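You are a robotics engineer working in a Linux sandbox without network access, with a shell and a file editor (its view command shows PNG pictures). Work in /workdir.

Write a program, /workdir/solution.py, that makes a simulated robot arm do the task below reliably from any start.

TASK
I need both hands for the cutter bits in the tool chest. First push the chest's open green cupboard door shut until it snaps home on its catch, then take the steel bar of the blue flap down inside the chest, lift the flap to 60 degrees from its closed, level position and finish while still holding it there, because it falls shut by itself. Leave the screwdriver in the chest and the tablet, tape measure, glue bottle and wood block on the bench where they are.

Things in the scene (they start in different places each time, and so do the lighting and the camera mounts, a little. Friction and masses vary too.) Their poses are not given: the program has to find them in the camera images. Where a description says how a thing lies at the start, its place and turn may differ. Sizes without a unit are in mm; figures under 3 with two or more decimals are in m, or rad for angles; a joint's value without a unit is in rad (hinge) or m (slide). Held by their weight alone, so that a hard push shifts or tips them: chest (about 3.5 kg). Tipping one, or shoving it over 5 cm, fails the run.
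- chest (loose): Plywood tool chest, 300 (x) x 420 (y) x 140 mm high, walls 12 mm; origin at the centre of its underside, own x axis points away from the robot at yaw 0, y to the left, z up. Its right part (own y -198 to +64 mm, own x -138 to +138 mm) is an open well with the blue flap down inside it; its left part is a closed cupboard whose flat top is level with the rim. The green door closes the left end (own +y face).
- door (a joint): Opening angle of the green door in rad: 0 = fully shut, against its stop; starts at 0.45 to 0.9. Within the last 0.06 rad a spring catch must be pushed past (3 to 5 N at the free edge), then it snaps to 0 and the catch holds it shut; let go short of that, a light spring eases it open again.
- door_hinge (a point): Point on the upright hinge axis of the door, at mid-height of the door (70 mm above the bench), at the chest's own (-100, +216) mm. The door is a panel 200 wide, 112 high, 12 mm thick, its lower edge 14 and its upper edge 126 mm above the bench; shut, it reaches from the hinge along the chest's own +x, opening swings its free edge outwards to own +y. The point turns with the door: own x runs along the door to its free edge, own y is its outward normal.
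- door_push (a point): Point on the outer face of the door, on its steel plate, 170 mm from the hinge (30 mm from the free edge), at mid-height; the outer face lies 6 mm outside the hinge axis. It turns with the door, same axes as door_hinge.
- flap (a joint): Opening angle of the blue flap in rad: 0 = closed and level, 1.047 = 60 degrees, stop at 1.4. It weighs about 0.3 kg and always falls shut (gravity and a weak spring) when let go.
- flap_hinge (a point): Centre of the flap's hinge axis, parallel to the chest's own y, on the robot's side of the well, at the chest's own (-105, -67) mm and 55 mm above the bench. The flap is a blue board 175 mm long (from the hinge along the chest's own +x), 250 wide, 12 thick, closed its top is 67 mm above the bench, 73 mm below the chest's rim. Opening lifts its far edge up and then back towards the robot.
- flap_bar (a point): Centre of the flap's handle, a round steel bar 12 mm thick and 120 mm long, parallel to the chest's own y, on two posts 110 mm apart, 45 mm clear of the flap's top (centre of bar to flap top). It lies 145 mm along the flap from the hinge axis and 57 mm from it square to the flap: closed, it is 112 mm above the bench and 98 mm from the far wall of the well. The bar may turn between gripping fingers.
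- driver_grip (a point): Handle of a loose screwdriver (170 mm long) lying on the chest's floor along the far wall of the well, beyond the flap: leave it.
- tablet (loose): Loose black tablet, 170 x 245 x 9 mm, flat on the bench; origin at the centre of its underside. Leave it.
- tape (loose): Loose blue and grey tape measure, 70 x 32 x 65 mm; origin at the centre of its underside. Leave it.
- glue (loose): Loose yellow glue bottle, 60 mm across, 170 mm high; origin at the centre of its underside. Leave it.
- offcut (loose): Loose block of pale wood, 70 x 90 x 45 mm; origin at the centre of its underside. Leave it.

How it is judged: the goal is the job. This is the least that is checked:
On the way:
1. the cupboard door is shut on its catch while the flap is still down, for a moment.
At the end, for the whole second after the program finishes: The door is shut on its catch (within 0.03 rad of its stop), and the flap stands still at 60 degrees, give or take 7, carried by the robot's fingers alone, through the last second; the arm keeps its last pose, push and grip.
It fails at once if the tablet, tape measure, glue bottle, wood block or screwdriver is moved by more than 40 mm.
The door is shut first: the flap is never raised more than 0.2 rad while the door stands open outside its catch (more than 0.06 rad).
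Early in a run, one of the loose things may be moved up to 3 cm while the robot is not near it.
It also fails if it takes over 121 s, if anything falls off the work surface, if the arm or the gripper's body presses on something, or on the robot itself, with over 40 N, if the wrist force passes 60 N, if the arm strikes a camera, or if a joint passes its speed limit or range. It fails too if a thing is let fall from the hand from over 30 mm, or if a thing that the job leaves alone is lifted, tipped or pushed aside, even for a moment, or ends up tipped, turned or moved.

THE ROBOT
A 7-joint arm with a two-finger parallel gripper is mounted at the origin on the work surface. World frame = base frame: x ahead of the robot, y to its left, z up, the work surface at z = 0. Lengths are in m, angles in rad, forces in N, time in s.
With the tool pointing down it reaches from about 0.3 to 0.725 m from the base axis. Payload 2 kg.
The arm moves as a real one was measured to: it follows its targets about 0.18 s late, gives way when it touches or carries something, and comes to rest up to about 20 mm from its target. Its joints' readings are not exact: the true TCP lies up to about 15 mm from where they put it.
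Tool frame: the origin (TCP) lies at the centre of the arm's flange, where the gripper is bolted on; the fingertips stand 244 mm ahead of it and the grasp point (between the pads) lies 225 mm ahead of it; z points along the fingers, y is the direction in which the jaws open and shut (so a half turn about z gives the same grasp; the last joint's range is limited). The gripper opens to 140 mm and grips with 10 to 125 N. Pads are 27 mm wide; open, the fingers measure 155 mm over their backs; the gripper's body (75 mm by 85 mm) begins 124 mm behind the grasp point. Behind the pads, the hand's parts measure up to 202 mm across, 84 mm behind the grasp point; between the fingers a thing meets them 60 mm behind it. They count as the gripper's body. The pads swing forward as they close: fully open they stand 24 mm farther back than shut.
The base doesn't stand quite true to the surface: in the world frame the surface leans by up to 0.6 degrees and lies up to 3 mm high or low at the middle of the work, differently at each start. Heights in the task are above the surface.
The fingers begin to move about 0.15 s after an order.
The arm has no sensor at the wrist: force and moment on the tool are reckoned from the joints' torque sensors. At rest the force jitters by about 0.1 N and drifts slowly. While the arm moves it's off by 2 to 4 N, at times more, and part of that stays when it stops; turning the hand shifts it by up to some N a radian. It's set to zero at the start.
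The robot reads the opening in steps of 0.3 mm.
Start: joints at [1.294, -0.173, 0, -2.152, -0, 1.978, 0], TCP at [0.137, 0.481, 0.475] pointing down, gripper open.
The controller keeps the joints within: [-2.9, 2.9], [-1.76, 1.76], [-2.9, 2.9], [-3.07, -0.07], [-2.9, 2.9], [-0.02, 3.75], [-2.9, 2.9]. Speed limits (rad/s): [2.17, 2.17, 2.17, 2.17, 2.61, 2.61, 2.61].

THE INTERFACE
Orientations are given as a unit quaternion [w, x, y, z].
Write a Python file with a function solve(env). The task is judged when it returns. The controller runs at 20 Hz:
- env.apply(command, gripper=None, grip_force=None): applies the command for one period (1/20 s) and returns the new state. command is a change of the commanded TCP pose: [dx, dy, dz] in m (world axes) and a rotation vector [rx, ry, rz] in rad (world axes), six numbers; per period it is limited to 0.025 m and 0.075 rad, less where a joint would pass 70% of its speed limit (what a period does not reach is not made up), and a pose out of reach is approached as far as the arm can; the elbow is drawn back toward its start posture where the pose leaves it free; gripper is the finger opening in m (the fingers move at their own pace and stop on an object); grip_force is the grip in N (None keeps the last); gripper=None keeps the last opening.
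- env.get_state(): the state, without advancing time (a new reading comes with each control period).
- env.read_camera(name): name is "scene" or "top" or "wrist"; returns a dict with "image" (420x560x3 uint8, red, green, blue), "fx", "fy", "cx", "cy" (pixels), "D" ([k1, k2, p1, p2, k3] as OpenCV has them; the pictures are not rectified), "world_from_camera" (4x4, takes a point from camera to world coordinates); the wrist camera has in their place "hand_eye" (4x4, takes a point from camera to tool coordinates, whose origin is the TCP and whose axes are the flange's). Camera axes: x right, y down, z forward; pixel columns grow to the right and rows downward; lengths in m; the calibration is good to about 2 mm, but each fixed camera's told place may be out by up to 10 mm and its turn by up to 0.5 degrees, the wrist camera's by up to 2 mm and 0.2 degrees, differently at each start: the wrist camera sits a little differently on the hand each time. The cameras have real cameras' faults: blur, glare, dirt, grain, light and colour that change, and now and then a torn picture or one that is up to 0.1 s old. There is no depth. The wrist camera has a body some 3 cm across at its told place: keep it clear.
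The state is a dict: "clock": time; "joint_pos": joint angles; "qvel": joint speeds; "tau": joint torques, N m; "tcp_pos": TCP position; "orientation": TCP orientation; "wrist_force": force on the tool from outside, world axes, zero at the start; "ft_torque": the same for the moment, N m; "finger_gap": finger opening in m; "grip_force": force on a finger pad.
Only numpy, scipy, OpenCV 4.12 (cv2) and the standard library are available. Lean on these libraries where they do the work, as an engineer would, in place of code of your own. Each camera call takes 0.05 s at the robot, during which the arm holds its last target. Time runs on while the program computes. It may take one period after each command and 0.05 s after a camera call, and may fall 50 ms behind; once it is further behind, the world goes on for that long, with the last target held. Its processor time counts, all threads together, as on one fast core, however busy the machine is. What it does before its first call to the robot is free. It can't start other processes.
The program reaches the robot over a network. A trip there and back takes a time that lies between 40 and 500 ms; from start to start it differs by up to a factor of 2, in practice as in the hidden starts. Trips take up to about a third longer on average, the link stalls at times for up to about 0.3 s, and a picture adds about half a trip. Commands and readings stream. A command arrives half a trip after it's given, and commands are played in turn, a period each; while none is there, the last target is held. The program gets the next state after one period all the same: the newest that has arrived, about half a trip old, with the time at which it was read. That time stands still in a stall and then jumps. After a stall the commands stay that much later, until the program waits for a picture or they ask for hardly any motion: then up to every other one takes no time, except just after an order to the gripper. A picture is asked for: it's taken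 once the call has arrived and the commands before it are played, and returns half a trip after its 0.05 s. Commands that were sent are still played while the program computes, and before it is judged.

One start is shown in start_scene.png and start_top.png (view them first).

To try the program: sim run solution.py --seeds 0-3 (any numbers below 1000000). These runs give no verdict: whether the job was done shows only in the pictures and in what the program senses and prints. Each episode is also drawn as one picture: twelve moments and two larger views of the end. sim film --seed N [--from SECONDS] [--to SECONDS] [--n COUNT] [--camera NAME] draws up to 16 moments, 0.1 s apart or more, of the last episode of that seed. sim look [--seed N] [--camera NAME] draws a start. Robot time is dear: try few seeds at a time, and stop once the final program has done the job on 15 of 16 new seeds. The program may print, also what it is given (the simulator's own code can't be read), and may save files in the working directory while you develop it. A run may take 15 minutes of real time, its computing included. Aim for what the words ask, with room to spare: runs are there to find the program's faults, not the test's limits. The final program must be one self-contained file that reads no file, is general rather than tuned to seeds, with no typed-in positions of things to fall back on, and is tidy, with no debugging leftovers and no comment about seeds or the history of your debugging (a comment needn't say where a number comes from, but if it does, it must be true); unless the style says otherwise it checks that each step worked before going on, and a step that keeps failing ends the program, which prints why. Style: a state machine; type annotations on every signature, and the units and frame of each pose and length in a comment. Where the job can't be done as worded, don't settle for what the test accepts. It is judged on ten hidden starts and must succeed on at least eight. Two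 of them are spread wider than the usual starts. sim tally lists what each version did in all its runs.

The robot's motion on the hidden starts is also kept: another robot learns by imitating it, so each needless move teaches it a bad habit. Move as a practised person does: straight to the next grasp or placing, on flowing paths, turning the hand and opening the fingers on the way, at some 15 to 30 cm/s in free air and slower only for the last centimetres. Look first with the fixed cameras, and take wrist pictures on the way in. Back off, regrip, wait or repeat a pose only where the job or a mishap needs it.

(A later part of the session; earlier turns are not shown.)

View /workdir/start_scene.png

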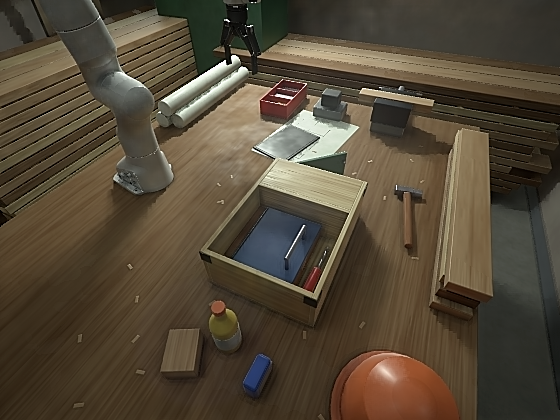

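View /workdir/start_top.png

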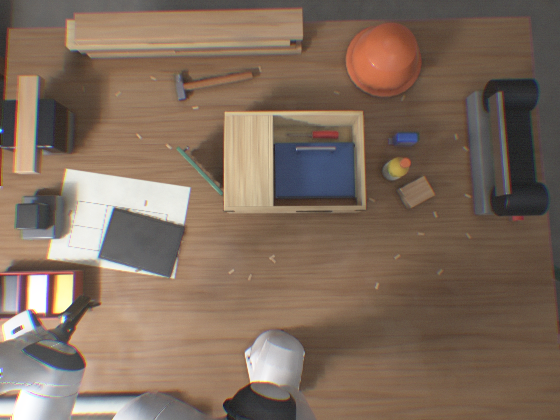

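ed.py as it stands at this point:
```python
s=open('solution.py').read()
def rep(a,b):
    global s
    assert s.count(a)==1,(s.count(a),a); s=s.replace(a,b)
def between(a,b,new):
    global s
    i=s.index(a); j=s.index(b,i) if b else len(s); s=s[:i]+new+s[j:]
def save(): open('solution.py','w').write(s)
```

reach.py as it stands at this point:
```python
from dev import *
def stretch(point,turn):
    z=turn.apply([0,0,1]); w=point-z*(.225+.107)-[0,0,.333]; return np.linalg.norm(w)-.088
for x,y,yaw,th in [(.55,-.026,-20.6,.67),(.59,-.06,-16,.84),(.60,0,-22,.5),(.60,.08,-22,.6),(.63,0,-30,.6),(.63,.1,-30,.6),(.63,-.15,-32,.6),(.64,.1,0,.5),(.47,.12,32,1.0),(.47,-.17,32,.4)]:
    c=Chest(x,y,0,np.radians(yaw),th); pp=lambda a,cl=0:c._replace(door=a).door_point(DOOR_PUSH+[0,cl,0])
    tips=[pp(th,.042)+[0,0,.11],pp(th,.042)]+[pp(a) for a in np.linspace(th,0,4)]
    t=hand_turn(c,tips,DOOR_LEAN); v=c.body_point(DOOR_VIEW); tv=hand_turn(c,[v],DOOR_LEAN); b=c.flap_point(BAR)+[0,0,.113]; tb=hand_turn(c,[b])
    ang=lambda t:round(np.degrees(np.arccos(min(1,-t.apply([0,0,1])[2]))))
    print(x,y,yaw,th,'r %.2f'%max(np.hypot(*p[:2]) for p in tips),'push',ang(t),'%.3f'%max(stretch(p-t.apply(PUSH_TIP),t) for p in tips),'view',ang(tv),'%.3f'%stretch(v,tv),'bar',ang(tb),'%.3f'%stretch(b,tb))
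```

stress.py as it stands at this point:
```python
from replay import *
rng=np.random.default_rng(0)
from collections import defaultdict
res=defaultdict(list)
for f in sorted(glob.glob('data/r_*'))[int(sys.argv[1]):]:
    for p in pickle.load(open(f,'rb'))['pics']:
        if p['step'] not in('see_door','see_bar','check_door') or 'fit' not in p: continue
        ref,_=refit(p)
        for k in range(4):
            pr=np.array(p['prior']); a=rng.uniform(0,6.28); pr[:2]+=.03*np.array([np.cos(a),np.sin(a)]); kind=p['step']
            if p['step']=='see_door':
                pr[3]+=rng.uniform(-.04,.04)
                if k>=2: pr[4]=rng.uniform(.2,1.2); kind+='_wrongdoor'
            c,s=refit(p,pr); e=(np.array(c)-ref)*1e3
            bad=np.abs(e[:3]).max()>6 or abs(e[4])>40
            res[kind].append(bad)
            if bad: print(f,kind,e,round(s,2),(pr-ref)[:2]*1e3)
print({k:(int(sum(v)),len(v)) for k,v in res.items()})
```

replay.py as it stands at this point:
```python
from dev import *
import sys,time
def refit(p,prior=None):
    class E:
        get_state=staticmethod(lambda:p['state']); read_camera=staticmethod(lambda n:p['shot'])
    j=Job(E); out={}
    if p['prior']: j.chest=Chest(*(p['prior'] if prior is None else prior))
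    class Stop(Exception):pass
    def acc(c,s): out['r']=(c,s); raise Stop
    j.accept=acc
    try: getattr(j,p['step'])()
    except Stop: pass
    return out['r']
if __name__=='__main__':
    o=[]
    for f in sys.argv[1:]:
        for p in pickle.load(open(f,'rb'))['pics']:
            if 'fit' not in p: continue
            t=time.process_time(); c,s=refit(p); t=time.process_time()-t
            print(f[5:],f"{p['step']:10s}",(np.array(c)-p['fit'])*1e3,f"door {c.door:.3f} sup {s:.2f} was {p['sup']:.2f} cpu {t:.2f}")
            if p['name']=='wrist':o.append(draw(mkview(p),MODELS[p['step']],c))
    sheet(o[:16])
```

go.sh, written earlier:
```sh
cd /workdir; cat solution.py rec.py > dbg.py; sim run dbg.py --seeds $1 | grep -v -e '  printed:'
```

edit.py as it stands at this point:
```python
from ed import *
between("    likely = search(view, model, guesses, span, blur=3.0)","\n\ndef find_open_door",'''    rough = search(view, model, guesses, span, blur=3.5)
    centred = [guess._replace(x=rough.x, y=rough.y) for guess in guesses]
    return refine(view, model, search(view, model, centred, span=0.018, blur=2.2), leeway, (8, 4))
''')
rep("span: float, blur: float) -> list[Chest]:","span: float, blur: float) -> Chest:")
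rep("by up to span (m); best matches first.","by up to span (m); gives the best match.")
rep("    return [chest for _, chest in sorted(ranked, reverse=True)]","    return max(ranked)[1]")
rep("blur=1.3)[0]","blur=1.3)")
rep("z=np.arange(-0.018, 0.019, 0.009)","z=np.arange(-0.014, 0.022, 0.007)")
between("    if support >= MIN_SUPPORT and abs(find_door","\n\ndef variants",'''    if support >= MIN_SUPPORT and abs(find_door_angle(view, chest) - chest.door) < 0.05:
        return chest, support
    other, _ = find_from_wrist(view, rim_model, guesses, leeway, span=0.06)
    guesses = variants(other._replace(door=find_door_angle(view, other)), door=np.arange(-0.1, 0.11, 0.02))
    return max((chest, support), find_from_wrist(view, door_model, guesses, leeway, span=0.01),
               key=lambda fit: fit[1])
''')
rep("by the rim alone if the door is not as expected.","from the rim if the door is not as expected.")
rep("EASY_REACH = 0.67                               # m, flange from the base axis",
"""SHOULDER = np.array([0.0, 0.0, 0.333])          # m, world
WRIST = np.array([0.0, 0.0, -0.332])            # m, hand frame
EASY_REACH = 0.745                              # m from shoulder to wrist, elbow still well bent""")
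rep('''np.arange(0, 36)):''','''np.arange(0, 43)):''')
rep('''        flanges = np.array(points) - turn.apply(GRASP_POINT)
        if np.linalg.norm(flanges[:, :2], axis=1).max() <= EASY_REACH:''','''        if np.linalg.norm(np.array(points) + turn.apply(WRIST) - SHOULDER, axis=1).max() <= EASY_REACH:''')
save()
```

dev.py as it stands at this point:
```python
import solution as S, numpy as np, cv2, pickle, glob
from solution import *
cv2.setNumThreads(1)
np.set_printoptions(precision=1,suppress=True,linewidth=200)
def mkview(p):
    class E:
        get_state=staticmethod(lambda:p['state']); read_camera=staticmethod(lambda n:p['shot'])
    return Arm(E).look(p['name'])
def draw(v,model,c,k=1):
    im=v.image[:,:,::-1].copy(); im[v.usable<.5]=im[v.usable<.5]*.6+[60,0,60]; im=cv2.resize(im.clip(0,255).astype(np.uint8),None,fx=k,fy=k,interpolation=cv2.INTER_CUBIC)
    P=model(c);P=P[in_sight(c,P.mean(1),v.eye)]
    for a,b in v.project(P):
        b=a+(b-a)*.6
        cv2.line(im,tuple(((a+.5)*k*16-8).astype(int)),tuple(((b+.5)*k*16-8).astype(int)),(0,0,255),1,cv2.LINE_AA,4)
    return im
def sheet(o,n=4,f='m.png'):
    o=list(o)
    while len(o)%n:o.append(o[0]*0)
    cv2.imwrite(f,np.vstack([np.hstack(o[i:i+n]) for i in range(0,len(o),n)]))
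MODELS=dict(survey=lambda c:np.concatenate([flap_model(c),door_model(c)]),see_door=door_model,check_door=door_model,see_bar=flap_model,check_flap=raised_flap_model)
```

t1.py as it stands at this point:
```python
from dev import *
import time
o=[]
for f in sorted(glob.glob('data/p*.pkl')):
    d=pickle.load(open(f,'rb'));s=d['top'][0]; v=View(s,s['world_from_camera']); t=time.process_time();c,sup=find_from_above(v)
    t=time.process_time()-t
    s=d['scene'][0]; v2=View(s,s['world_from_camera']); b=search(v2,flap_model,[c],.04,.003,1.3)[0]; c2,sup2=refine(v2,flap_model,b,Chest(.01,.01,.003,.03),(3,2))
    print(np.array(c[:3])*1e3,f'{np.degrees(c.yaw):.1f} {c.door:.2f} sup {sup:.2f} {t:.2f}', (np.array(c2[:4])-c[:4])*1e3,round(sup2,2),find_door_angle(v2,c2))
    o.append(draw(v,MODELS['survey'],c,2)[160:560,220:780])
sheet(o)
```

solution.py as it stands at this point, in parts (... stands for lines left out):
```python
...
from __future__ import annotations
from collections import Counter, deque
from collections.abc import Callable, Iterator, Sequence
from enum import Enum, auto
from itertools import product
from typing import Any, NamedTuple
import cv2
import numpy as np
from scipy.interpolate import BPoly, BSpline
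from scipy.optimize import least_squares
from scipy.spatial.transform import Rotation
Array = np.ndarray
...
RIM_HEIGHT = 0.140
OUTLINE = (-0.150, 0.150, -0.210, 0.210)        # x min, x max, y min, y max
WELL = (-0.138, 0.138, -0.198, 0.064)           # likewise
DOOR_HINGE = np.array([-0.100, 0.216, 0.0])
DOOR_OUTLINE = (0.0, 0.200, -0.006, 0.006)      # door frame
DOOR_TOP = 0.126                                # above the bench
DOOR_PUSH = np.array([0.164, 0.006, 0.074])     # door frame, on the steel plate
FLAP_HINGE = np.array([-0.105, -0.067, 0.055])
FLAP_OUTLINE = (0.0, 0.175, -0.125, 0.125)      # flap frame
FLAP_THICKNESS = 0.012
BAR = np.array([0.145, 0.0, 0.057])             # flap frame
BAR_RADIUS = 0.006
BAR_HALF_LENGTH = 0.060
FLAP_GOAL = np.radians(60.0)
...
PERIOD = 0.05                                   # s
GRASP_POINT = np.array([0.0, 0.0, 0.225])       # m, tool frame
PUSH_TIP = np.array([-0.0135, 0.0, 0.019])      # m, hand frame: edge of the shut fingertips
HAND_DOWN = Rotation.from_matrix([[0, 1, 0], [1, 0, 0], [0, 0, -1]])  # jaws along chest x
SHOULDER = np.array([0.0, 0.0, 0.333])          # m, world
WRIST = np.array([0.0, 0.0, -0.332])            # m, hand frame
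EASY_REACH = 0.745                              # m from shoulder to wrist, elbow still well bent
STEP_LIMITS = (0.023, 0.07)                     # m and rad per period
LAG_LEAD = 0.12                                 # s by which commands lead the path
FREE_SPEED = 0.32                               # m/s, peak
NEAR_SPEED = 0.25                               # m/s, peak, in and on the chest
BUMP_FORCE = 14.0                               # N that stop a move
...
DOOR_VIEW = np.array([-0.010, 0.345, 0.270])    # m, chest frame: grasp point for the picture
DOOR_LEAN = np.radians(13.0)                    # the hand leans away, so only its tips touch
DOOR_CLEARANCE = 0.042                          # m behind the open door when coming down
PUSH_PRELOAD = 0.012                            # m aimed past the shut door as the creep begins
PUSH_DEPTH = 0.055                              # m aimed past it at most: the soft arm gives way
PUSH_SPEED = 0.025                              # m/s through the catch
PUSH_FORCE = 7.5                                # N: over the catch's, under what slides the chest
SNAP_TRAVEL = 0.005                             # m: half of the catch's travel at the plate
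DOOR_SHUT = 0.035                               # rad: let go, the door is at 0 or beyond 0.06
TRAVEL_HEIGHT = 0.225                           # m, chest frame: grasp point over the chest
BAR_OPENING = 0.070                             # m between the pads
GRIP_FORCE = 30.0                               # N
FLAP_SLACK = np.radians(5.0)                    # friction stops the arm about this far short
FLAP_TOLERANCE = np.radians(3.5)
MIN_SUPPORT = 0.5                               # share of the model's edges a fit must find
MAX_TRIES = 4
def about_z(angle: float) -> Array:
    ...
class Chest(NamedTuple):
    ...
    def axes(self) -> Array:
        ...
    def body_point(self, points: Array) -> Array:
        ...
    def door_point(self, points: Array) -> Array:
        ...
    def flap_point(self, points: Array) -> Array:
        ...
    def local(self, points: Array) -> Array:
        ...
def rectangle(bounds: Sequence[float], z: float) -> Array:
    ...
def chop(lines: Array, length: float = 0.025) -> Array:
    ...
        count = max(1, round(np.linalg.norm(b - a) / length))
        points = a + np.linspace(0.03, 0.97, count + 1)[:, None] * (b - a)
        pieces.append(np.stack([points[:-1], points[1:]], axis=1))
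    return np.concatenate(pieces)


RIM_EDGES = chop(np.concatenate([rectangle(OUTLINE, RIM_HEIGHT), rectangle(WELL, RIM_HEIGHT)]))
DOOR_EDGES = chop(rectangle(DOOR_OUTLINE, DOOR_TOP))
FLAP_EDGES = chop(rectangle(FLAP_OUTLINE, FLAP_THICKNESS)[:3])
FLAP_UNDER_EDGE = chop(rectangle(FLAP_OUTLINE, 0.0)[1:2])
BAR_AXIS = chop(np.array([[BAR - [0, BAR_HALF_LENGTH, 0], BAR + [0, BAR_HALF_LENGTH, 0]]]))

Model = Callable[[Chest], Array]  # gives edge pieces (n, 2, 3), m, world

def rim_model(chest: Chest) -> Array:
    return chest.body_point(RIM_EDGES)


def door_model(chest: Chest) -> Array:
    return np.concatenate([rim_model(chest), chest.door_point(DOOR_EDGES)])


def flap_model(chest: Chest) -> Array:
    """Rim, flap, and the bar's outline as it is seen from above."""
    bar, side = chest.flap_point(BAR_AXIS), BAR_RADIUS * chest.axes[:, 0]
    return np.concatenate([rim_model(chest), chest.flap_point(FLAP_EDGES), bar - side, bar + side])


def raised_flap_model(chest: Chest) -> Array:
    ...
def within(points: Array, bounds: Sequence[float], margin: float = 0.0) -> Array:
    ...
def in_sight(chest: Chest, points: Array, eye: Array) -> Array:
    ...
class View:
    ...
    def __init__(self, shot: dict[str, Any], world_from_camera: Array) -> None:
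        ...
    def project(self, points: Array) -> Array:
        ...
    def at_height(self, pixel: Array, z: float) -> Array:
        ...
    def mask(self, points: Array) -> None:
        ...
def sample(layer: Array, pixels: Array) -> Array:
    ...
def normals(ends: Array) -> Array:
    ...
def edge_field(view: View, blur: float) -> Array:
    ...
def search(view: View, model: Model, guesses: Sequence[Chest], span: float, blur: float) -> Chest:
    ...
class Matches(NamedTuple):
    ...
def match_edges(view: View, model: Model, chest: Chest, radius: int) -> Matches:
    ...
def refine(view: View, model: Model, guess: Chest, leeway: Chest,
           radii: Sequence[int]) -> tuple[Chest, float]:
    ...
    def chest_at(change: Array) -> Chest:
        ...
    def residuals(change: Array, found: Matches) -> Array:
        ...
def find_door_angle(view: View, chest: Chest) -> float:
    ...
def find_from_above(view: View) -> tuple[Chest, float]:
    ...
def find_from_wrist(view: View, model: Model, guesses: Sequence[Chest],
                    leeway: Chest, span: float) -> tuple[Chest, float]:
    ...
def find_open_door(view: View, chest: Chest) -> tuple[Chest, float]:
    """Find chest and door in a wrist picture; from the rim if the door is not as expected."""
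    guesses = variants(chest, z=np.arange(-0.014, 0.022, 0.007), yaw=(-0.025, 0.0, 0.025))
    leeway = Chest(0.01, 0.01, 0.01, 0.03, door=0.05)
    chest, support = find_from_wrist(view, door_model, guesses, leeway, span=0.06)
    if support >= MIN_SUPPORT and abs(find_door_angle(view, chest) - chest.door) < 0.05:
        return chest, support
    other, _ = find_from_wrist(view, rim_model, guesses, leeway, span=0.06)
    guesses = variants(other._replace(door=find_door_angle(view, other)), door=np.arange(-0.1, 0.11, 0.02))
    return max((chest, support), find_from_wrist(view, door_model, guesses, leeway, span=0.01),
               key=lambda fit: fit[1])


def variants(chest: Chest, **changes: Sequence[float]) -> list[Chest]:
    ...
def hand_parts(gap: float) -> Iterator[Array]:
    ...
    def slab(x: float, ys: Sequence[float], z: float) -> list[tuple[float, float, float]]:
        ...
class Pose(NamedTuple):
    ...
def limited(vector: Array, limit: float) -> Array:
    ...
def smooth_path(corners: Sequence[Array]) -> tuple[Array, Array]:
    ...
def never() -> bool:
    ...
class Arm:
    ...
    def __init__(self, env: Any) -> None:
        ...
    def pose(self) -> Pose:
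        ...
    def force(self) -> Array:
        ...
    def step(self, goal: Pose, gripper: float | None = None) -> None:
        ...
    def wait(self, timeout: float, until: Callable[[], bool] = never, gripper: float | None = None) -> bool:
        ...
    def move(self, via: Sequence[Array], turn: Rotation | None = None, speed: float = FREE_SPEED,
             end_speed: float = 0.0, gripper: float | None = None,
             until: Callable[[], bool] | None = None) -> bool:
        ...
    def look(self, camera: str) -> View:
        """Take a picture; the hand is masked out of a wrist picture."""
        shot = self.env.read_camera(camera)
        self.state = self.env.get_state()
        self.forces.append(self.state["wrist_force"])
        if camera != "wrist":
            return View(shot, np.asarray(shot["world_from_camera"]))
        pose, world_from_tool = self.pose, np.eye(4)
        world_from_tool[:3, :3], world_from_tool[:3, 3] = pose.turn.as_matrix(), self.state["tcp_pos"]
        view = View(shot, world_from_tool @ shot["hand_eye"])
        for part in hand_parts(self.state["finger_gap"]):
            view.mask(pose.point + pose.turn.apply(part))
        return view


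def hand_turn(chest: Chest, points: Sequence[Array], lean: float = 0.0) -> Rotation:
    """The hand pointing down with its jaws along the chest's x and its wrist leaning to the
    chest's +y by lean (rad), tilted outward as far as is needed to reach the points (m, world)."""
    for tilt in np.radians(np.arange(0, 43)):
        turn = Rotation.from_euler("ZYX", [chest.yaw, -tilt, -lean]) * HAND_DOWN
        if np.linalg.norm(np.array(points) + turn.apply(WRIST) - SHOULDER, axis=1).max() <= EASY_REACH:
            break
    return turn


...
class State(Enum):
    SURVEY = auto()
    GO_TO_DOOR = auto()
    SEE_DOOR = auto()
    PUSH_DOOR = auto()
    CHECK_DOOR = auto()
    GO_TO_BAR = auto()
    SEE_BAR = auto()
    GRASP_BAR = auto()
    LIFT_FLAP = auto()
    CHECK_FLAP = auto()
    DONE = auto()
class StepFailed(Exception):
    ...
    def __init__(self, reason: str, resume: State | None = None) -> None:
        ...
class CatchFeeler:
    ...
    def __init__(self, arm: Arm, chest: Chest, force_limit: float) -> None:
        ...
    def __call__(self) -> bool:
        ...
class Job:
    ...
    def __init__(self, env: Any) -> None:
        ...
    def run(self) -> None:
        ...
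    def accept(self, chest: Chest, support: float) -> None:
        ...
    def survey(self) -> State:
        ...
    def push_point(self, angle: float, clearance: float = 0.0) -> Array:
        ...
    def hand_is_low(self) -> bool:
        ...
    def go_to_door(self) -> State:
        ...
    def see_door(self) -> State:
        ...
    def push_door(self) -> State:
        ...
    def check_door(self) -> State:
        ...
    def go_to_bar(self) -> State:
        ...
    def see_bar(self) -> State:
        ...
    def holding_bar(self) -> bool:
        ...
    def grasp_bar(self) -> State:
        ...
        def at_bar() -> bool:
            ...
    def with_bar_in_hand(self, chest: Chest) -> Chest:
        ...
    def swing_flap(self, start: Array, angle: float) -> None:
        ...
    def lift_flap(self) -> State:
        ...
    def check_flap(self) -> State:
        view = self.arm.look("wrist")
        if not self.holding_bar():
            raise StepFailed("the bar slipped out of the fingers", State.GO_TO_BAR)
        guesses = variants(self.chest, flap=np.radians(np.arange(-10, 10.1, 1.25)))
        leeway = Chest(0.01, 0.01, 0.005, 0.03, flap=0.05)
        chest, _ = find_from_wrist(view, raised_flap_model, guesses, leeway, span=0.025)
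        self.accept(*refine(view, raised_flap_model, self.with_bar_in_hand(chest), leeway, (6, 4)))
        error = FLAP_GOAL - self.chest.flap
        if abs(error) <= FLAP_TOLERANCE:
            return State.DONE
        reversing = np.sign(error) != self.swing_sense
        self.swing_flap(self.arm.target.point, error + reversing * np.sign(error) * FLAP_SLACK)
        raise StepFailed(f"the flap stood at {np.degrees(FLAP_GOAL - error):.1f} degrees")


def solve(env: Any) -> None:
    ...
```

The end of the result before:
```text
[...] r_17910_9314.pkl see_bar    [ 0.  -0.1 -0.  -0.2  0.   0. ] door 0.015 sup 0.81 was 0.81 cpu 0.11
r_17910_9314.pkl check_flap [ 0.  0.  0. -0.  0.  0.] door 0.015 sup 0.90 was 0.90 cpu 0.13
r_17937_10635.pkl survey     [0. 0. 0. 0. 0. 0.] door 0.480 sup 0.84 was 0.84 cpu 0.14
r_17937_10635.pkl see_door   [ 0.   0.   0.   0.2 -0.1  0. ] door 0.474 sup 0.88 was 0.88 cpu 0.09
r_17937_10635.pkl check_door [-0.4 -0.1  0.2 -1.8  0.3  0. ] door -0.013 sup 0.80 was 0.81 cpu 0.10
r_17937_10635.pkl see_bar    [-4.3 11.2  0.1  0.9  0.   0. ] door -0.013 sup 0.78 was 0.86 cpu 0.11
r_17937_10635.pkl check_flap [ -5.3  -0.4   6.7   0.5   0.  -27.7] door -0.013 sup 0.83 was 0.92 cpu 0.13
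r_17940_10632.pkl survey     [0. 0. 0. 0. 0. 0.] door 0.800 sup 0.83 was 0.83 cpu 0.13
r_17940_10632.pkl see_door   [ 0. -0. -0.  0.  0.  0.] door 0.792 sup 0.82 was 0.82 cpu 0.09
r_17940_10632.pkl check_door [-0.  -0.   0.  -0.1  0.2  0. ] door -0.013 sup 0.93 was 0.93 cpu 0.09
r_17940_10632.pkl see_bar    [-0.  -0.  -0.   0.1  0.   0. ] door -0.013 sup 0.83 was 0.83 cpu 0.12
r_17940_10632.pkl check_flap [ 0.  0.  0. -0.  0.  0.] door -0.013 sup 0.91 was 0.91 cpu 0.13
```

```bash
cd /workdir; cat > edit.py <<'E'
from ed import *
rep("DOOR_EDGES = chop(","""END_FOOT = rectangle(OUTLINE, 0.0)[2]  # the lower edge of the door's end of the chest
END_EDGES = chop(np.array([END_FOOT, *([corner, corner + [0, 0, RIM_HEIGHT]] for corner in END_FOOT)]), 0.04)
DOOR_EDGES = chop(""")
rep('''def flap_model(''','''def end_model(chest: Chest) -> Array:
    """The rim and the face that the door closes."""
    return np.concatenate([rim_model(chest), chest.body_point(END_EDGES)])


def open_door_model(chest: Chest) -> Array:
    return np.concatenate([end_model(chest), chest.door_point(DOOR_EDGES)])


def flap_model(''')
rep("find_from_wrist(view, door_model, guesses, leeway, span=0.06)","find_from_wrist(view, open_door_model, guesses, leeway, span=0.06)")
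rep("find_from_wrist(view, rim_model,","find_from_wrist(view, end_model,")
rep("find_from_wrist(view, door_model, guesses, leeway, span=0.01)","find_from_wrist(view, open_door_model, guesses, leeway, span=0.01)")
rep("from the rim if the door is not as expected.","the chest first if the door is not as expected.")
rep("flap=np.radians(np.arange(-10, 10.1, 1.25)))","z=(-0.007, -0.003, 0.001), flap=np.radians(np.arange(-9, 9.1, 1.5)))")
rep("[chest.yaw, -tilt, -lean]","[chest.yaw, -tilt, -lean * (1.0 - 0.6 * tilt)]")
between('''    """The hand pointing down with its jaws''',"    for tilt in",'''    """The hand pointing down, with its jaws along the chest's x.

    Its wrist leans to the chest's +y by lean (rad). Where the points (m, world) are far
    away it gives up some of that lean and tilts outward, as far as is needed to reach them.
    """
''')
rep('''        pose, world_from_tool = self.pose, np.eye(4)
''','''        pose, world_from_tool = self.pose, np.eye(4)
        if np.linalg.norm(self.target.point - pose.point) > 0.04:
            self.target = pose  # the controller has dropped motion that was out of reach
''')
save()
E
python3 edit.py; sed -i "s/see_door=door_model/see_door=open_door_model/" dev.py; python3 reach.py; python3 stress.py 0;  python3 replay.py data/r_* | grep -e see_door -e check_flap
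```

```bash
cd /workdir; mkdir -p looks; for s in $(seq 100 179); do f=$(sim look --seed $s --camera top | sed 's/picture: //'); mv $f looks/$s.png; done; cat > scan.py <<'E'
from dev import *
shot=pickle.load(open(sorted(glob.glob('data/p*.pkl'))[0],'rb'))['top'][0]
Ts=np.array([pickle.load(open(f,'rb'))['top'][0]['world_from_camera'] for f in glob.glob('data/p*.pkl')]); T=Ts.mean(0); T[:3,:3]=Rotation.from_matrix(Ts[:,:3,:3]).mean().as_matrix()
R=[];ims=[]
for f in sorted(glob.glob('looks/*.png')):
    shot['image']=cv2.imread(f)[:,:,::-1]; v=View(shot,T); c,s=find_from_above(v)
    r=max(np.hypot(*c._replace(door=a).door_point(DOOR_PUSH)[:2]) for a in (0,c.door/2,c.door))
    R.append((int(f[6:9]),c.x,c.y,np.degrees(c.yaw),c.door,s,r,shot['image'].mean())); ims.append(draw(v,MODELS['survey'],c,2)[160:560,220:780])
R=np.array(R); np.set_printoptions(precision=2); print(R.min(0),R.max(0),sep='\n'); print(R[np.argsort(-R[:,6])][:8]);print(R[np.argsort(R[:,6])][:3]); print(R[np.argsort(R[:,5])][:6]);print(R[np.argsort(R[:,4])][[0,1,2,-2,-1]])
sheet([ims[i] for i in list(np.argsort(R[:,5])[:6])+list(np.argsort(R[:,4])[[0,1,-2,-1]])+list(np.argsort(R[:,7])[[0,-1]])])
E
python3 scan.py
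```

View /workdir/m.png

```text
0.55 -0.026 -20.6 0.67 r 0.74 push 20 0.670 view 22 0.654 bar 0 0.527
0.59 -0.06 -16 0.84 r 0.74 push 17 0.670 view 20 0.655 bar 0 0.576
0.6 0 -22 0.5 r 0.81 push 33 0.667 view 36 0.655 bar 0 0.568
0.6 0.08 -22 0.6 r 0.84 push 43 0.687 view 43 0.681 bar 0 0.564
0.63 0 -30 0.6 r 0.86 push 43 0.709 view 43 0.703 bar 0 0.586
0.63 0.1 -30 0.6 r 0.90 push 43 0.771 view 43 0.764 bar 0 0.582
0.63 -0.15 -32 0.6 r 0.83 push 38 0.666 view 40 0.653 bar 0 0.617
0.64 0.1 0 0.5 r 0.79 push 25 0.664 view 26 0.656 bar 0 0.629
0.47 0.12 32 1.0 r 0.53 push 13 0.478 view 13 0.501 bar 0 0.502
0.47 -0.17 32 0.4 r 0.41 push 13 0.303 view 13 0.309 bar 0 0.531
data/r_17658_6252.pkl see_door_wrongdoor [  0.4  -2.2  -8.9 -13.7  32.9   0. ] 0.67 [-13.1 -18.7]
data/r_17658_6252.pkl see_door_wrongdoor [  1.2  -2.    4.3  -3.  425.4   0. ] 0.74 [-21.   27.7]
data/r_17666_6249.pkl see_door_wrongdoor [ 19.7 -18.6 -26.3   0.9 115.5   0. ] 0.65 [-30.7  -7.9]
data/r_17666_6249.pkl see_door_wrongdoor [ 19.7 -18.8 -26.2   0.  114.5   0. ] 0.67 [-19.4  30.6]
data/r_17666_6249.pkl check_door [ 52.  -18.7  -3.9 -12.9  -3.6   0. ] 0.48 [35.8 10.3]
data/r_17666_6249.pkl check_door [ 52.  -18.7  -4.  -12.9  -3.7   0. ] 0.48 [ 24.7 -30.8]
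data/r_17908_9312.pkl check_door [23.1 -8.5 -2.  -3.2 21.2  0. ] 0.68 [ 34.3 -17.2]
data/r_17909_9311.pkl check_door [38.2  1.4 -0.7 -0.6 -0.8  0. ] 0.68 [ 31.4 -18.3]
data/r_17910_9314.pkl see_door_wrongdoor [  8.8  -5.3 -15.5 -12.4 117.9   0. ] 0.5 [-16.1 -24.4]
data/r_17940_10632.pkl check_door [28.2  2.8 -1.5 -8.8  1.9  0. ] 0.56 [ 31.1 -17.5]
{'see_door': (0, 18), 'see_door_wrongdoor': (5, 18), 'check_door': (5, 36), 'see_bar': (0, 36)}
r_17656_6251.pkl see_door   [-0.6 -1.4 -2.8 -0.7  2.1  0. ] door 0.694 sup 0.83 was 1.00 cpu 0.17
r_17656_6251.pkl check_flap [ 0.4 -0.1 -0.4 -0.4  0.   0.4] door -0.011 sup 0.91 was 0.90 cpu 0.33
r_17656_6251.pkl check_flap [ 0.2 -0.1 -0.2 -0.8  0.   0.6] door -0.011 sup 0.94 was 0.96 cpu 0.34
r_17658_6252.pkl see_door   [-1.5 -2.  -3.9 -0.3 -0.   0. ] door 0.743 sup 0.80 was 0.91 cpu 0.17
r_17658_6252.pkl check_flap [ 0.1 -0.  -0.2 -0.8  0.  -0.1] door -0.017 sup 0.91 was 0.84 cpu 0.31
r_17666_6249.pkl see_door   [ -1.4  -0.3  -1.2 -11.4  13.    0. ] door 0.691 sup 0.79 was 0.72 cpu 0.19
r_17666_6249.pkl check_flap [-0.1  0.  -0.  -0.1  0.  -1.1] door -0.012 sup 0.78 was 0.69 cpu 0.33
r_17666_6249.pkl check_flap [-0.   0.   0.1 -1.2  0.  -1.7] door -0.012 sup 0.77 was 0.65 cpu 0.33
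r_17666_6249.pkl check_flap [  0.   -0.1   0.1  -0.2   0.  -19.3] door -0.012 sup 0.84 was 0.71 cpu 0.33
r_17908_9312.pkl see_door   [-2.  -1.7 -5.   0.5 -0.4  0. ] door 0.766 sup 0.71 was 0.83 cpu 0.18
r_17908_9312.pkl check_flap [ 0. -0. -0. -0.  0. -0.] door -0.008 sup 0.89 was 0.89 cpu 0.33
r_17909_9310.pkl see_door   [-1.8 -3.1 -1.4 -5.6 12.   0. ] door 0.839 sup 0.65 was 0.82 cpu 0.17
r_17909_9310.pkl check_flap [ 0. -0. -0. -0.  0. -0.] door -0.019 sup 0.90 was 0.90 cpu 0.32
r_17909_9311.pkl see_door   [ -3.4  -2.1  -0.1 -20.5  22.4   0. ] door 0.470 sup 0.84 was 0.88 cpu 0.17
r_17909_9311.pkl check_flap [-0.  0.  0.  0.  0. -0.] door -0.014 sup 0.91 was 0.91 cpu 0.33
r_17910_9314.pkl see_door   [-1.6 -1.8 -6.2 -9.1 13.2  0. ] door 0.850 sup 0.63 was 0.88 cpu 0.12
r_17910_9314.pkl check_flap [-0.  0. -0. -0.  0. -0.] door 0.015 sup 0.90 was 0.90 cpu 0.27
r_17937_10635.pkl see_door   [-0.6 -3.4 -1.9 -6.5 18.2  0. ] door 0.492 sup 0.71 was 0.88 cpu 0.10
r_17937_10635.pkl check_flap [ 0. -0. -0. -0.  0. -0.] door -0.013 sup 0.92 was 0.92 cpu 0.17
r_17940_10632.pkl see_door   [ -2.1  -2.    0.1 -11.   15.7   0. ] door 0.807 sup 0.69 was 0.82 cpu 0.10
r_17940_10632.pkl check_flap [-0.  0.  0.  0.  0.  0.] door -0.013 sup 0.91 was 0.91 cpu 0.17
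```

```text
[100.     0.48  -0.2  -26.83   0.44   0.8    0.56  98.09]
[179.     0.61   0.13  31.83   0.88   0.93   0.75 191.56]
[[100.     0.54   0.12  -6.98   0.73   0.93   0.75 119.44]
 [112.     0.55  -0.04 -19.52   0.56   0.84   0.73 111.9 ]
 [140.     0.55   0.1   -2.06   0.51   0.91   0.72 131.58]
 [175.     0.58  -0.04 -10.7    0.76   0.9    0.72 141.84]
 [137.     0.6   -0.16 -10.71   0.46   0.81   0.71 128.  ]
 [165.     0.55  -0.02 -13.91   0.88   0.86   0.71 127.52]
 [135.     0.58  -0.05  -9.31   0.83   0.81   0.71 138.77]
 [116.     0.59   0.06   4.67   0.56   0.88   0.71 191.56]]
[[132.     0.52   0.02  21.54   0.85   0.82   0.56 135.1 ]
 [168.     0.48  -0.12  -2.22   0.48   0.81   0.57 178.16]
 [155.     0.52  -0.07   9.04   0.59   0.82   0.57 113.57]]
[[141.     0.56  -0.07 -11.23   0.66   0.8    0.69 134.03]
 [167.     0.5   -0.12 -14.     0.84   0.8    0.63 136.61]
 [168.     0.48  -0.12  -2.22   0.48   0.81   0.57 178.16]
 [162.     0.55   0.04  14.1    0.71   0.81   0.62 121.74]
 [174.     0.53  -0.03 -12.51   0.81   0.81   0.68 128.56]
 [113.     0.53  -0.06  -7.77   0.44   0.81   0.65 126.58]]
[[113.     0.53  -0.06  -7.77   0.44   0.81   0.65 126.58]
 [151.     0.51  -0.02   5.33   0.46   0.87   0.59 121.37]
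 [137.     0.6   -0.16 -10.71   0.46   0.81   0.71 128.  ]
 [120.     0.51  -0.05   5.07   0.88   0.86   0.59 130.06]
 [165.     0.55  -0.02 -13.91   0.88   0.86   0.71 127.52]]
```

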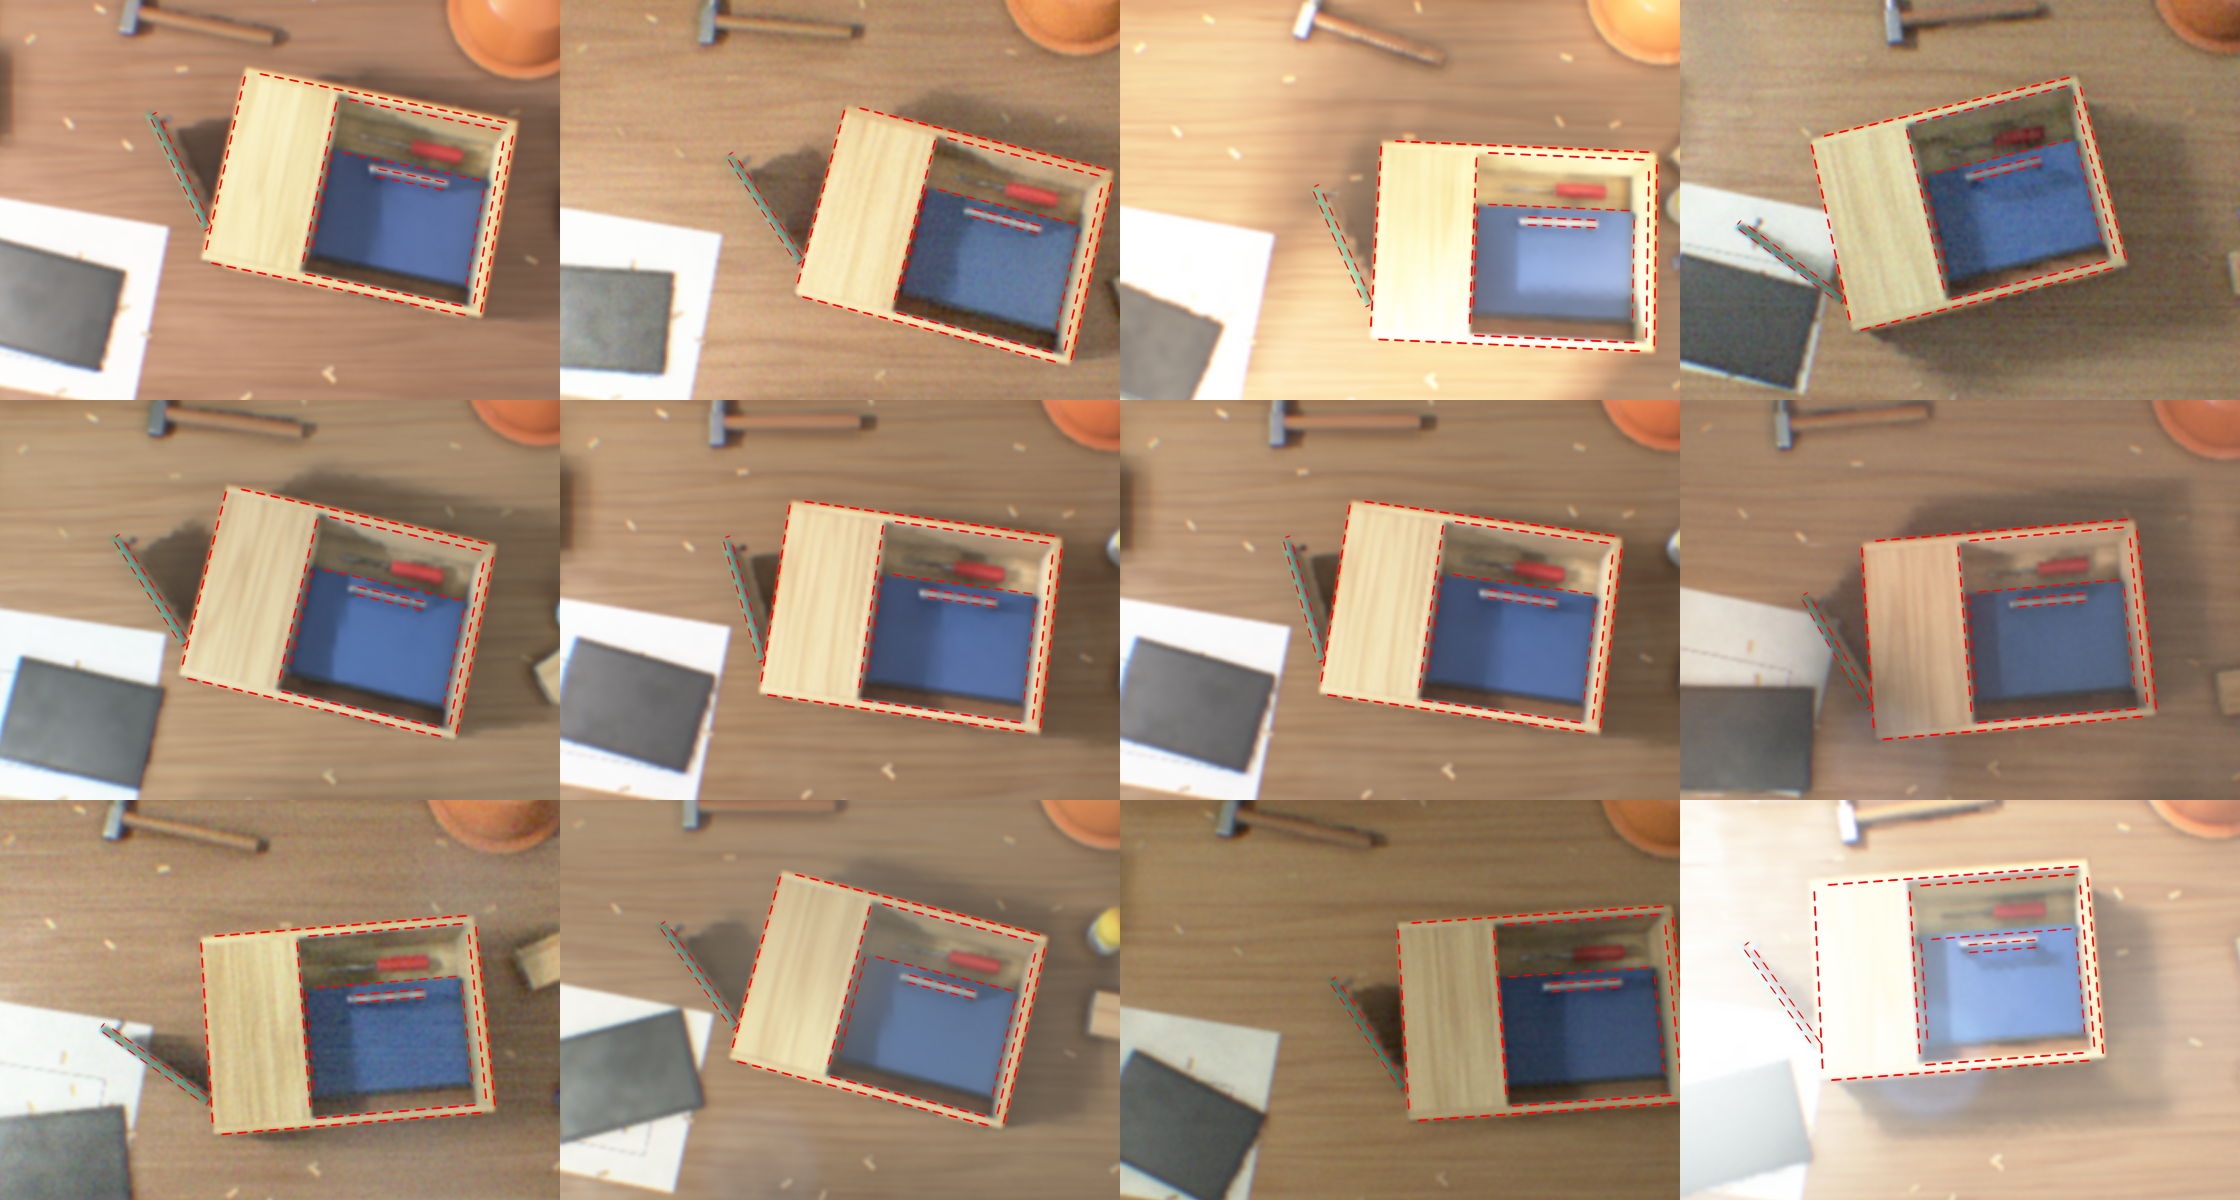

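```bash
cd /workdir; cat > edit.py <<'E'
from ed import *
between("def open_door_model","def flap_model","")
import ed
ed.s=ed.s.replace("open_door_model","door_model")
save()
E
python3 edit.py; sed -i "s/see_door=open_door_model/see_door=door_model/" dev.py; python3 stress.py 0 | tail -1
cat > t3.py <<'E'
from dev import *
for f in sorted(glob.glob('data/p*.pkl')):
    d=pickle.load(open(f,'rb'));s=d['top'][0]; c,sup=find_from_above(View(s,s['world_from_camera']))
    s2=d['scene'][0]; c2,sup2=find_from_above(View(s2,s2['world_from_camera']))
    s3=dict(s); im=s['image'].copy(); im[250:340,300:420]=(40,60,160); s3['image']=im; c3,sup3=find_from_above(View(s3,s['world_from_camera']))
    print((np.array(c2)-c)*1e3,round(sup2,2),'decoy',round(sup3,2))
E
python3 t3.py; bash go.sh 100,116,137 2>&1 | head -60
```

```text
{'see_door': (0, 18), 'see_door_wrongdoor': (5, 18), 'check_door': (5, 36), 'see_bar': (0, 36)}
[  12.4  -18.6    0.     2.7 -410.     0. ] 0.85 decoy 0.17
[ -6.4  -6.    0.    2.3 -90.    0. ] 0.94 decoy 0.2
[  2.2  -3.6   0.   11.3 -70.    0. ] 0.99 decoy 0.19
[ -0.2   0.2   0.   11.4 -70.    0. ] 0.96 decoy 0.24
[  -2.7    9.6    0.     5.5 -760.     0. ] 0.96 decoy 0.24
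[-11.6   2.2   0.    5.4  10.    0. ] 0.9 decoy 0.23
[  2.9   4.9   0.    0.2 -80.    0. ] 0.93 decoy 0.31
[ -2.4   5.1   0.   -5.3 -70.    0. ] 0.89 decoy 0.24
[  7.    5.9   0.   -0.7 650.    0. ] 0.96 decoy 0.17
[ -15.     0.5    0.     2.9 -100.     0. ] 0.91 decoy 0.22
[  6.1   4.6   0.    2.8 -80.    0. ] 0.96 decoy 0.27
[   0.7   -1.7    0.     2.9 -110.     0. ] 0.85 decoy 0.27
[   3.4   -1.2    0.     0.8 -110.     0. ] 0.94 decoy 0.26
[-10.7  -5.    0.    0.1 -60.    0. ] 0.98 decoy 0.24
[  -1.5   -2.2    0.    -4.8 -100.     0. ] 0.92 decoy 0.23
[  6.2 -13.    0.   -0.  -40.    0. ] 0.76 decoy 0.2
seed 100: ran (18.47 s, 0.55 s of it while the program computed)
  peaks (forces smoothed over 0.04 s; joint_speed as a share of its limit): {'wrist_N': 8.34, 'joint_speed': 0.37}
    survey     t=0.4 [538.4  93.6   0. ] yaw -8.6 door 0.730 flap 0.0 sup 0.93 cpu 0.31
    see_door   t=3.8 [550.2 101.2   7.2] yaw -9.2 door 0.756 flap 0.0 sup 0.72 cpu 0.21
    check_door t=8.4 [545.1 113.2   8.3] yaw -8.2 door -0.010 flap 0.0 sup 0.93 cpu 0.11
    see_bar    t=11.5 [5.441e+02 9.850e+01 3.000e-01] yaw -8.8 door -0.010 flap 0.0 sup 0.82 cpu 0.11
    check_flap t=15.7 [543.   99.2  -2.2] yaw -8.8 door -0.010 flap 59.3 sup 0.88 cpu 0.21
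    Done: door shut, flap held at 59.3 degrees
    /workdir/data/r_18502_19804.pkl
seed 116: ran (17.8 s, 0.44 s of it while the program computed)
  peaks (forces smoothed over 0.04 s; joint_speed as a share of its limit): {'wrist_N': 8.43, 'joint_speed': 0.36}
    survey     t=0.4 [581.5  61.9   0. ] yaw 2.5 door 0.560 flap 0.0 sup 0.89 cpu 0.30
    see_door   t=3.6 [596.   44.   11.7] yaw 2.2 door 0.589 flap 0.0 sup 0.91 cpu 0.09
    check_door t=7.8 [591.9  55.4  11.9] yaw 3.1 door -0.014 flap 0.0 sup 0.93 cpu 0.09
    see_bar    t=10.9 [589.3  41.8   2.7] yaw 2.7 door -0.014 flap 0.0 sup 0.76 cpu 0.11
    check_flap t=15.1 [588.   41.1   0.6] yaw 2.5 door -0.014 flap 60.0 sup 0.85 cpu 0.19
    Done: door shut, flap held at 60.0 degrees
    /workdir/data/r_18502_19802.pkl
seed 137: ran (17.85 s, 0.47 s of it while the program computed)
  peaks (forces smoothed over 0.04 s; joint_speed as a share of its limit): {'wrist_N': 6.81, 'joint_speed': 0.36}
    survey     t=0.4 [ 574.3 -144.6    0. ] yaw -12.2 door 0.460 flap 0.0 sup 0.81 cpu 0.17
    see_door   t=4.3 [ 584.2 -160.5    5.7] yaw -12.6 door 0.478 flap 0.0 sup 1.00 cpu 0.20
    check_door t=8.2 [ 585.2 -156.4    6.7] yaw -11.7 door -0.011 flap 0.0 sup 1.00 cpu 0.11
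    see_bar    t=11.3 [ 578.7 -160.2    1.2] yaw -12.3 door -0.011 flap 0.0 sup 0.80 cpu 0.11
    check_flap t=15.3 [ 576.7 -161.5   -1.9] yaw -12.4 door -0.011 flap 60.4 sup 0.92 cpu 0.19
    Done: door shut, flap held at 60.4 degrees
    /workdir/data/r_18502_19803.pkl
seed 100 drawn, picture: /workdir/pics/film_29_100.png
seed 116 drawn, picture: /workdir/pics/film_29_116.png
seed 137 drawn, picture: /workdir/pics/film_29_137.png
3 run
```

```bash
cd /workdir; cat > mis1.py <<'E'

# mishaps: first push stops short of the catch; first grasp aims 50 mm off
_call=CatchFeeler.__call__; _n={'push':0,'bar':0}
_pd=Job.push_door
def _push(self):
    global PUSH_PRELOAD,PUSH_DEPTH
    _n['push']+=1; keep=PUSH_PRELOAD,PUSH_DEPTH
    if _n['push']==1: PUSH_PRELOAD,PUSH_DEPTH=-0.012,0.002
    try: return _pd(self)
    finally: PUSH_PRELOAD,PUSH_DEPTH=keep
Job.push_door=_push
_gb=Job.grasp_bar
def _grasp(self):
    _n['bar']+=1
    if _n['bar']>1: return _gb(self)
    c=self.chest; d=-0.065*c.axes[:,0]; self.chest=c._replace(x=c.x+d[0],y=c.y+d[1])
    try: return _gb(self)
    finally: self.chest=c
Job.grasp_bar=_grasp
E
for sg in 1 -1; do cat > mis2_$sg.py <<E

# mishap: the chest is 30 mm from where the door picture put it
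_sd=Job.see_door; _n={'k':0}
def _see(self):
    r=_sd(self); _n['k']+=1
    if _n['k']==1:
        c=self.chest; d=$sg*0.03*c.axes[:,1]; self.chest=c._replace(x=c.x+d[0],y=c.y+d[1])
    return r
Job.see_door=_see
E
done
cat solution.py mis1.py rec.py > d1.py; cat solution.py mis2_1.py rec.py > d2.py; cat solution.py mis2_-1.py rec.py > d3.py; sim run d1.py --seeds 10; sim run d2.py --seeds 11; sim run d3.py --seeds 13
```

```text
seed 10: ran (26.29 s, 0.37 s of it while the program computed)
  peaks (forces smoothed over 0.04 s; joint_speed as a share of its limit): {'wrist_N': 18.23, 'joint_speed': 0.44}
  printed:
    survey     t=0.3 [ 567.8 -135.6    0. ] yaw -20.6 door 0.620 flap 0.0 sup 0.75 cpu 0.19
    see_door   t=4.5 [ 576.9 -143.8    5.3] yaw -20.6 door 0.615 flap 0.0 sup 0.65 cpu 0.14
    check_door t=8.3 [ 5.890e+02 -1.469e+02  5.000e-01] yaw -20.6 door 0.124 flap 0.0 sup 0.87 cpu 0.14
    CHECK_DOOR: the door is still 0.12 rad open; trying again
    see_bar    t=14.4 [ 567.2 -161.   -11.9] yaw -22.9 door 0.124 flap 0.0 sup 0.61 cpu 0.13
    GRASP_BAR: the fingers missed the bar; trying again
    see_bar    t=19.9 [ 568.7 -158.4   -2.4] yaw -23.3 door 0.124 flap 0.0 sup 0.85 cpu 0.20
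    check_flap t=23.8 [ 566.7 -155.6   -2.3] yaw -23.3 door 0.124 flap 60.1 sup 0.84 cpu 0.32
    Done: door shut, flap held at 60.1 degrees
    /workdir/data/r_18563_22789.pkl
seed 10 drawn, picture: /workdir/pics/film_30_10.png
1 run
seed 11: ran (21.03 s, 0.46 s of it while the program computed)
  peaks (forces smoothed over 0.04 s; joint_speed as a share of its limit): {'wrist_N': 8.89, 'joint_speed': 0.37}
  printed:
    survey     t=0.4 [532.7  85.2   0. ] yaw 6.1 door 0.860 flap 0.0 sup 0.89 cpu 0.17
    see_door   t=3.0 [5.546e+02 8.240e+01 4.000e-01] yaw 6.3 door 0.860 flap 0.0 sup 0.91 cpu 0.10
    check_door t=7.9 [553.2  84.9  -0.7] yaw 7.1 door 0.101 flap 0.0 sup 0.82 cpu 0.16
    CHECK_DOOR: the door is still 0.10 rad open; trying again
    check_door t=11.0 [550.5  75.1   0.6] yaw 5.3 door -0.019 flap 0.0 sup 0.94 cpu 0.12
    see_bar    t=14.1 [544.9  64.9  -2.4] yaw 4.3 door -0.019 flap 0.0 sup 0.78 cpu 0.12
    check_flap t=18.2 [543.2  65.9  -4.8] yaw 4.3 door -0.019 flap 59.9 sup 0.87 cpu 0.23
    Done: door shut, flap held at 59.9 degrees
    /workdir/data/r_18603_23870.pkl
seed 11 drawn, picture: /workdir/pics/film_31_11.png
1 run
seed 13: ran (17.58 s, 0.39 s of it while the program computed)
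  peaks (forces smoothed over 0.04 s; joint_speed as a share of its limit): {'wrist_N': 10.57, 'joint_speed': 0.38}
  printed:
    survey     t=0.3 [589.8 -61.    0. ] yaw -16.2 door 0.840 flap 0.0 sup 0.86 cpu 0.18
    see_door   t=4.2 [585.9 -75.4   9.3] yaw -16.3 door 0.848 flap 0.0 sup 0.86 cpu 0.10
    check_door t=8.1 [582.2 -74.5   6.7] yaw -17.1 door -0.019 flap 0.0 sup 0.81 cpu 0.12
    see_bar    t=11.1 [576.6 -82.6   2.2] yaw -17.3 door -0.019 flap 0.0 sup 0.85 cpu 0.11
    check_flap t=15.1 [575.5 -82.9  -1.5] yaw -17.3 door -0.019 flap 59.8 sup 0.94 cpu 0.18
    Done: door shut, flap held at 59.8 degrees
    /workdir/data/r_18635_24949.pkl
seed 13 drawn, picture: /workdir/pics/film_32_13.png
1 run
```

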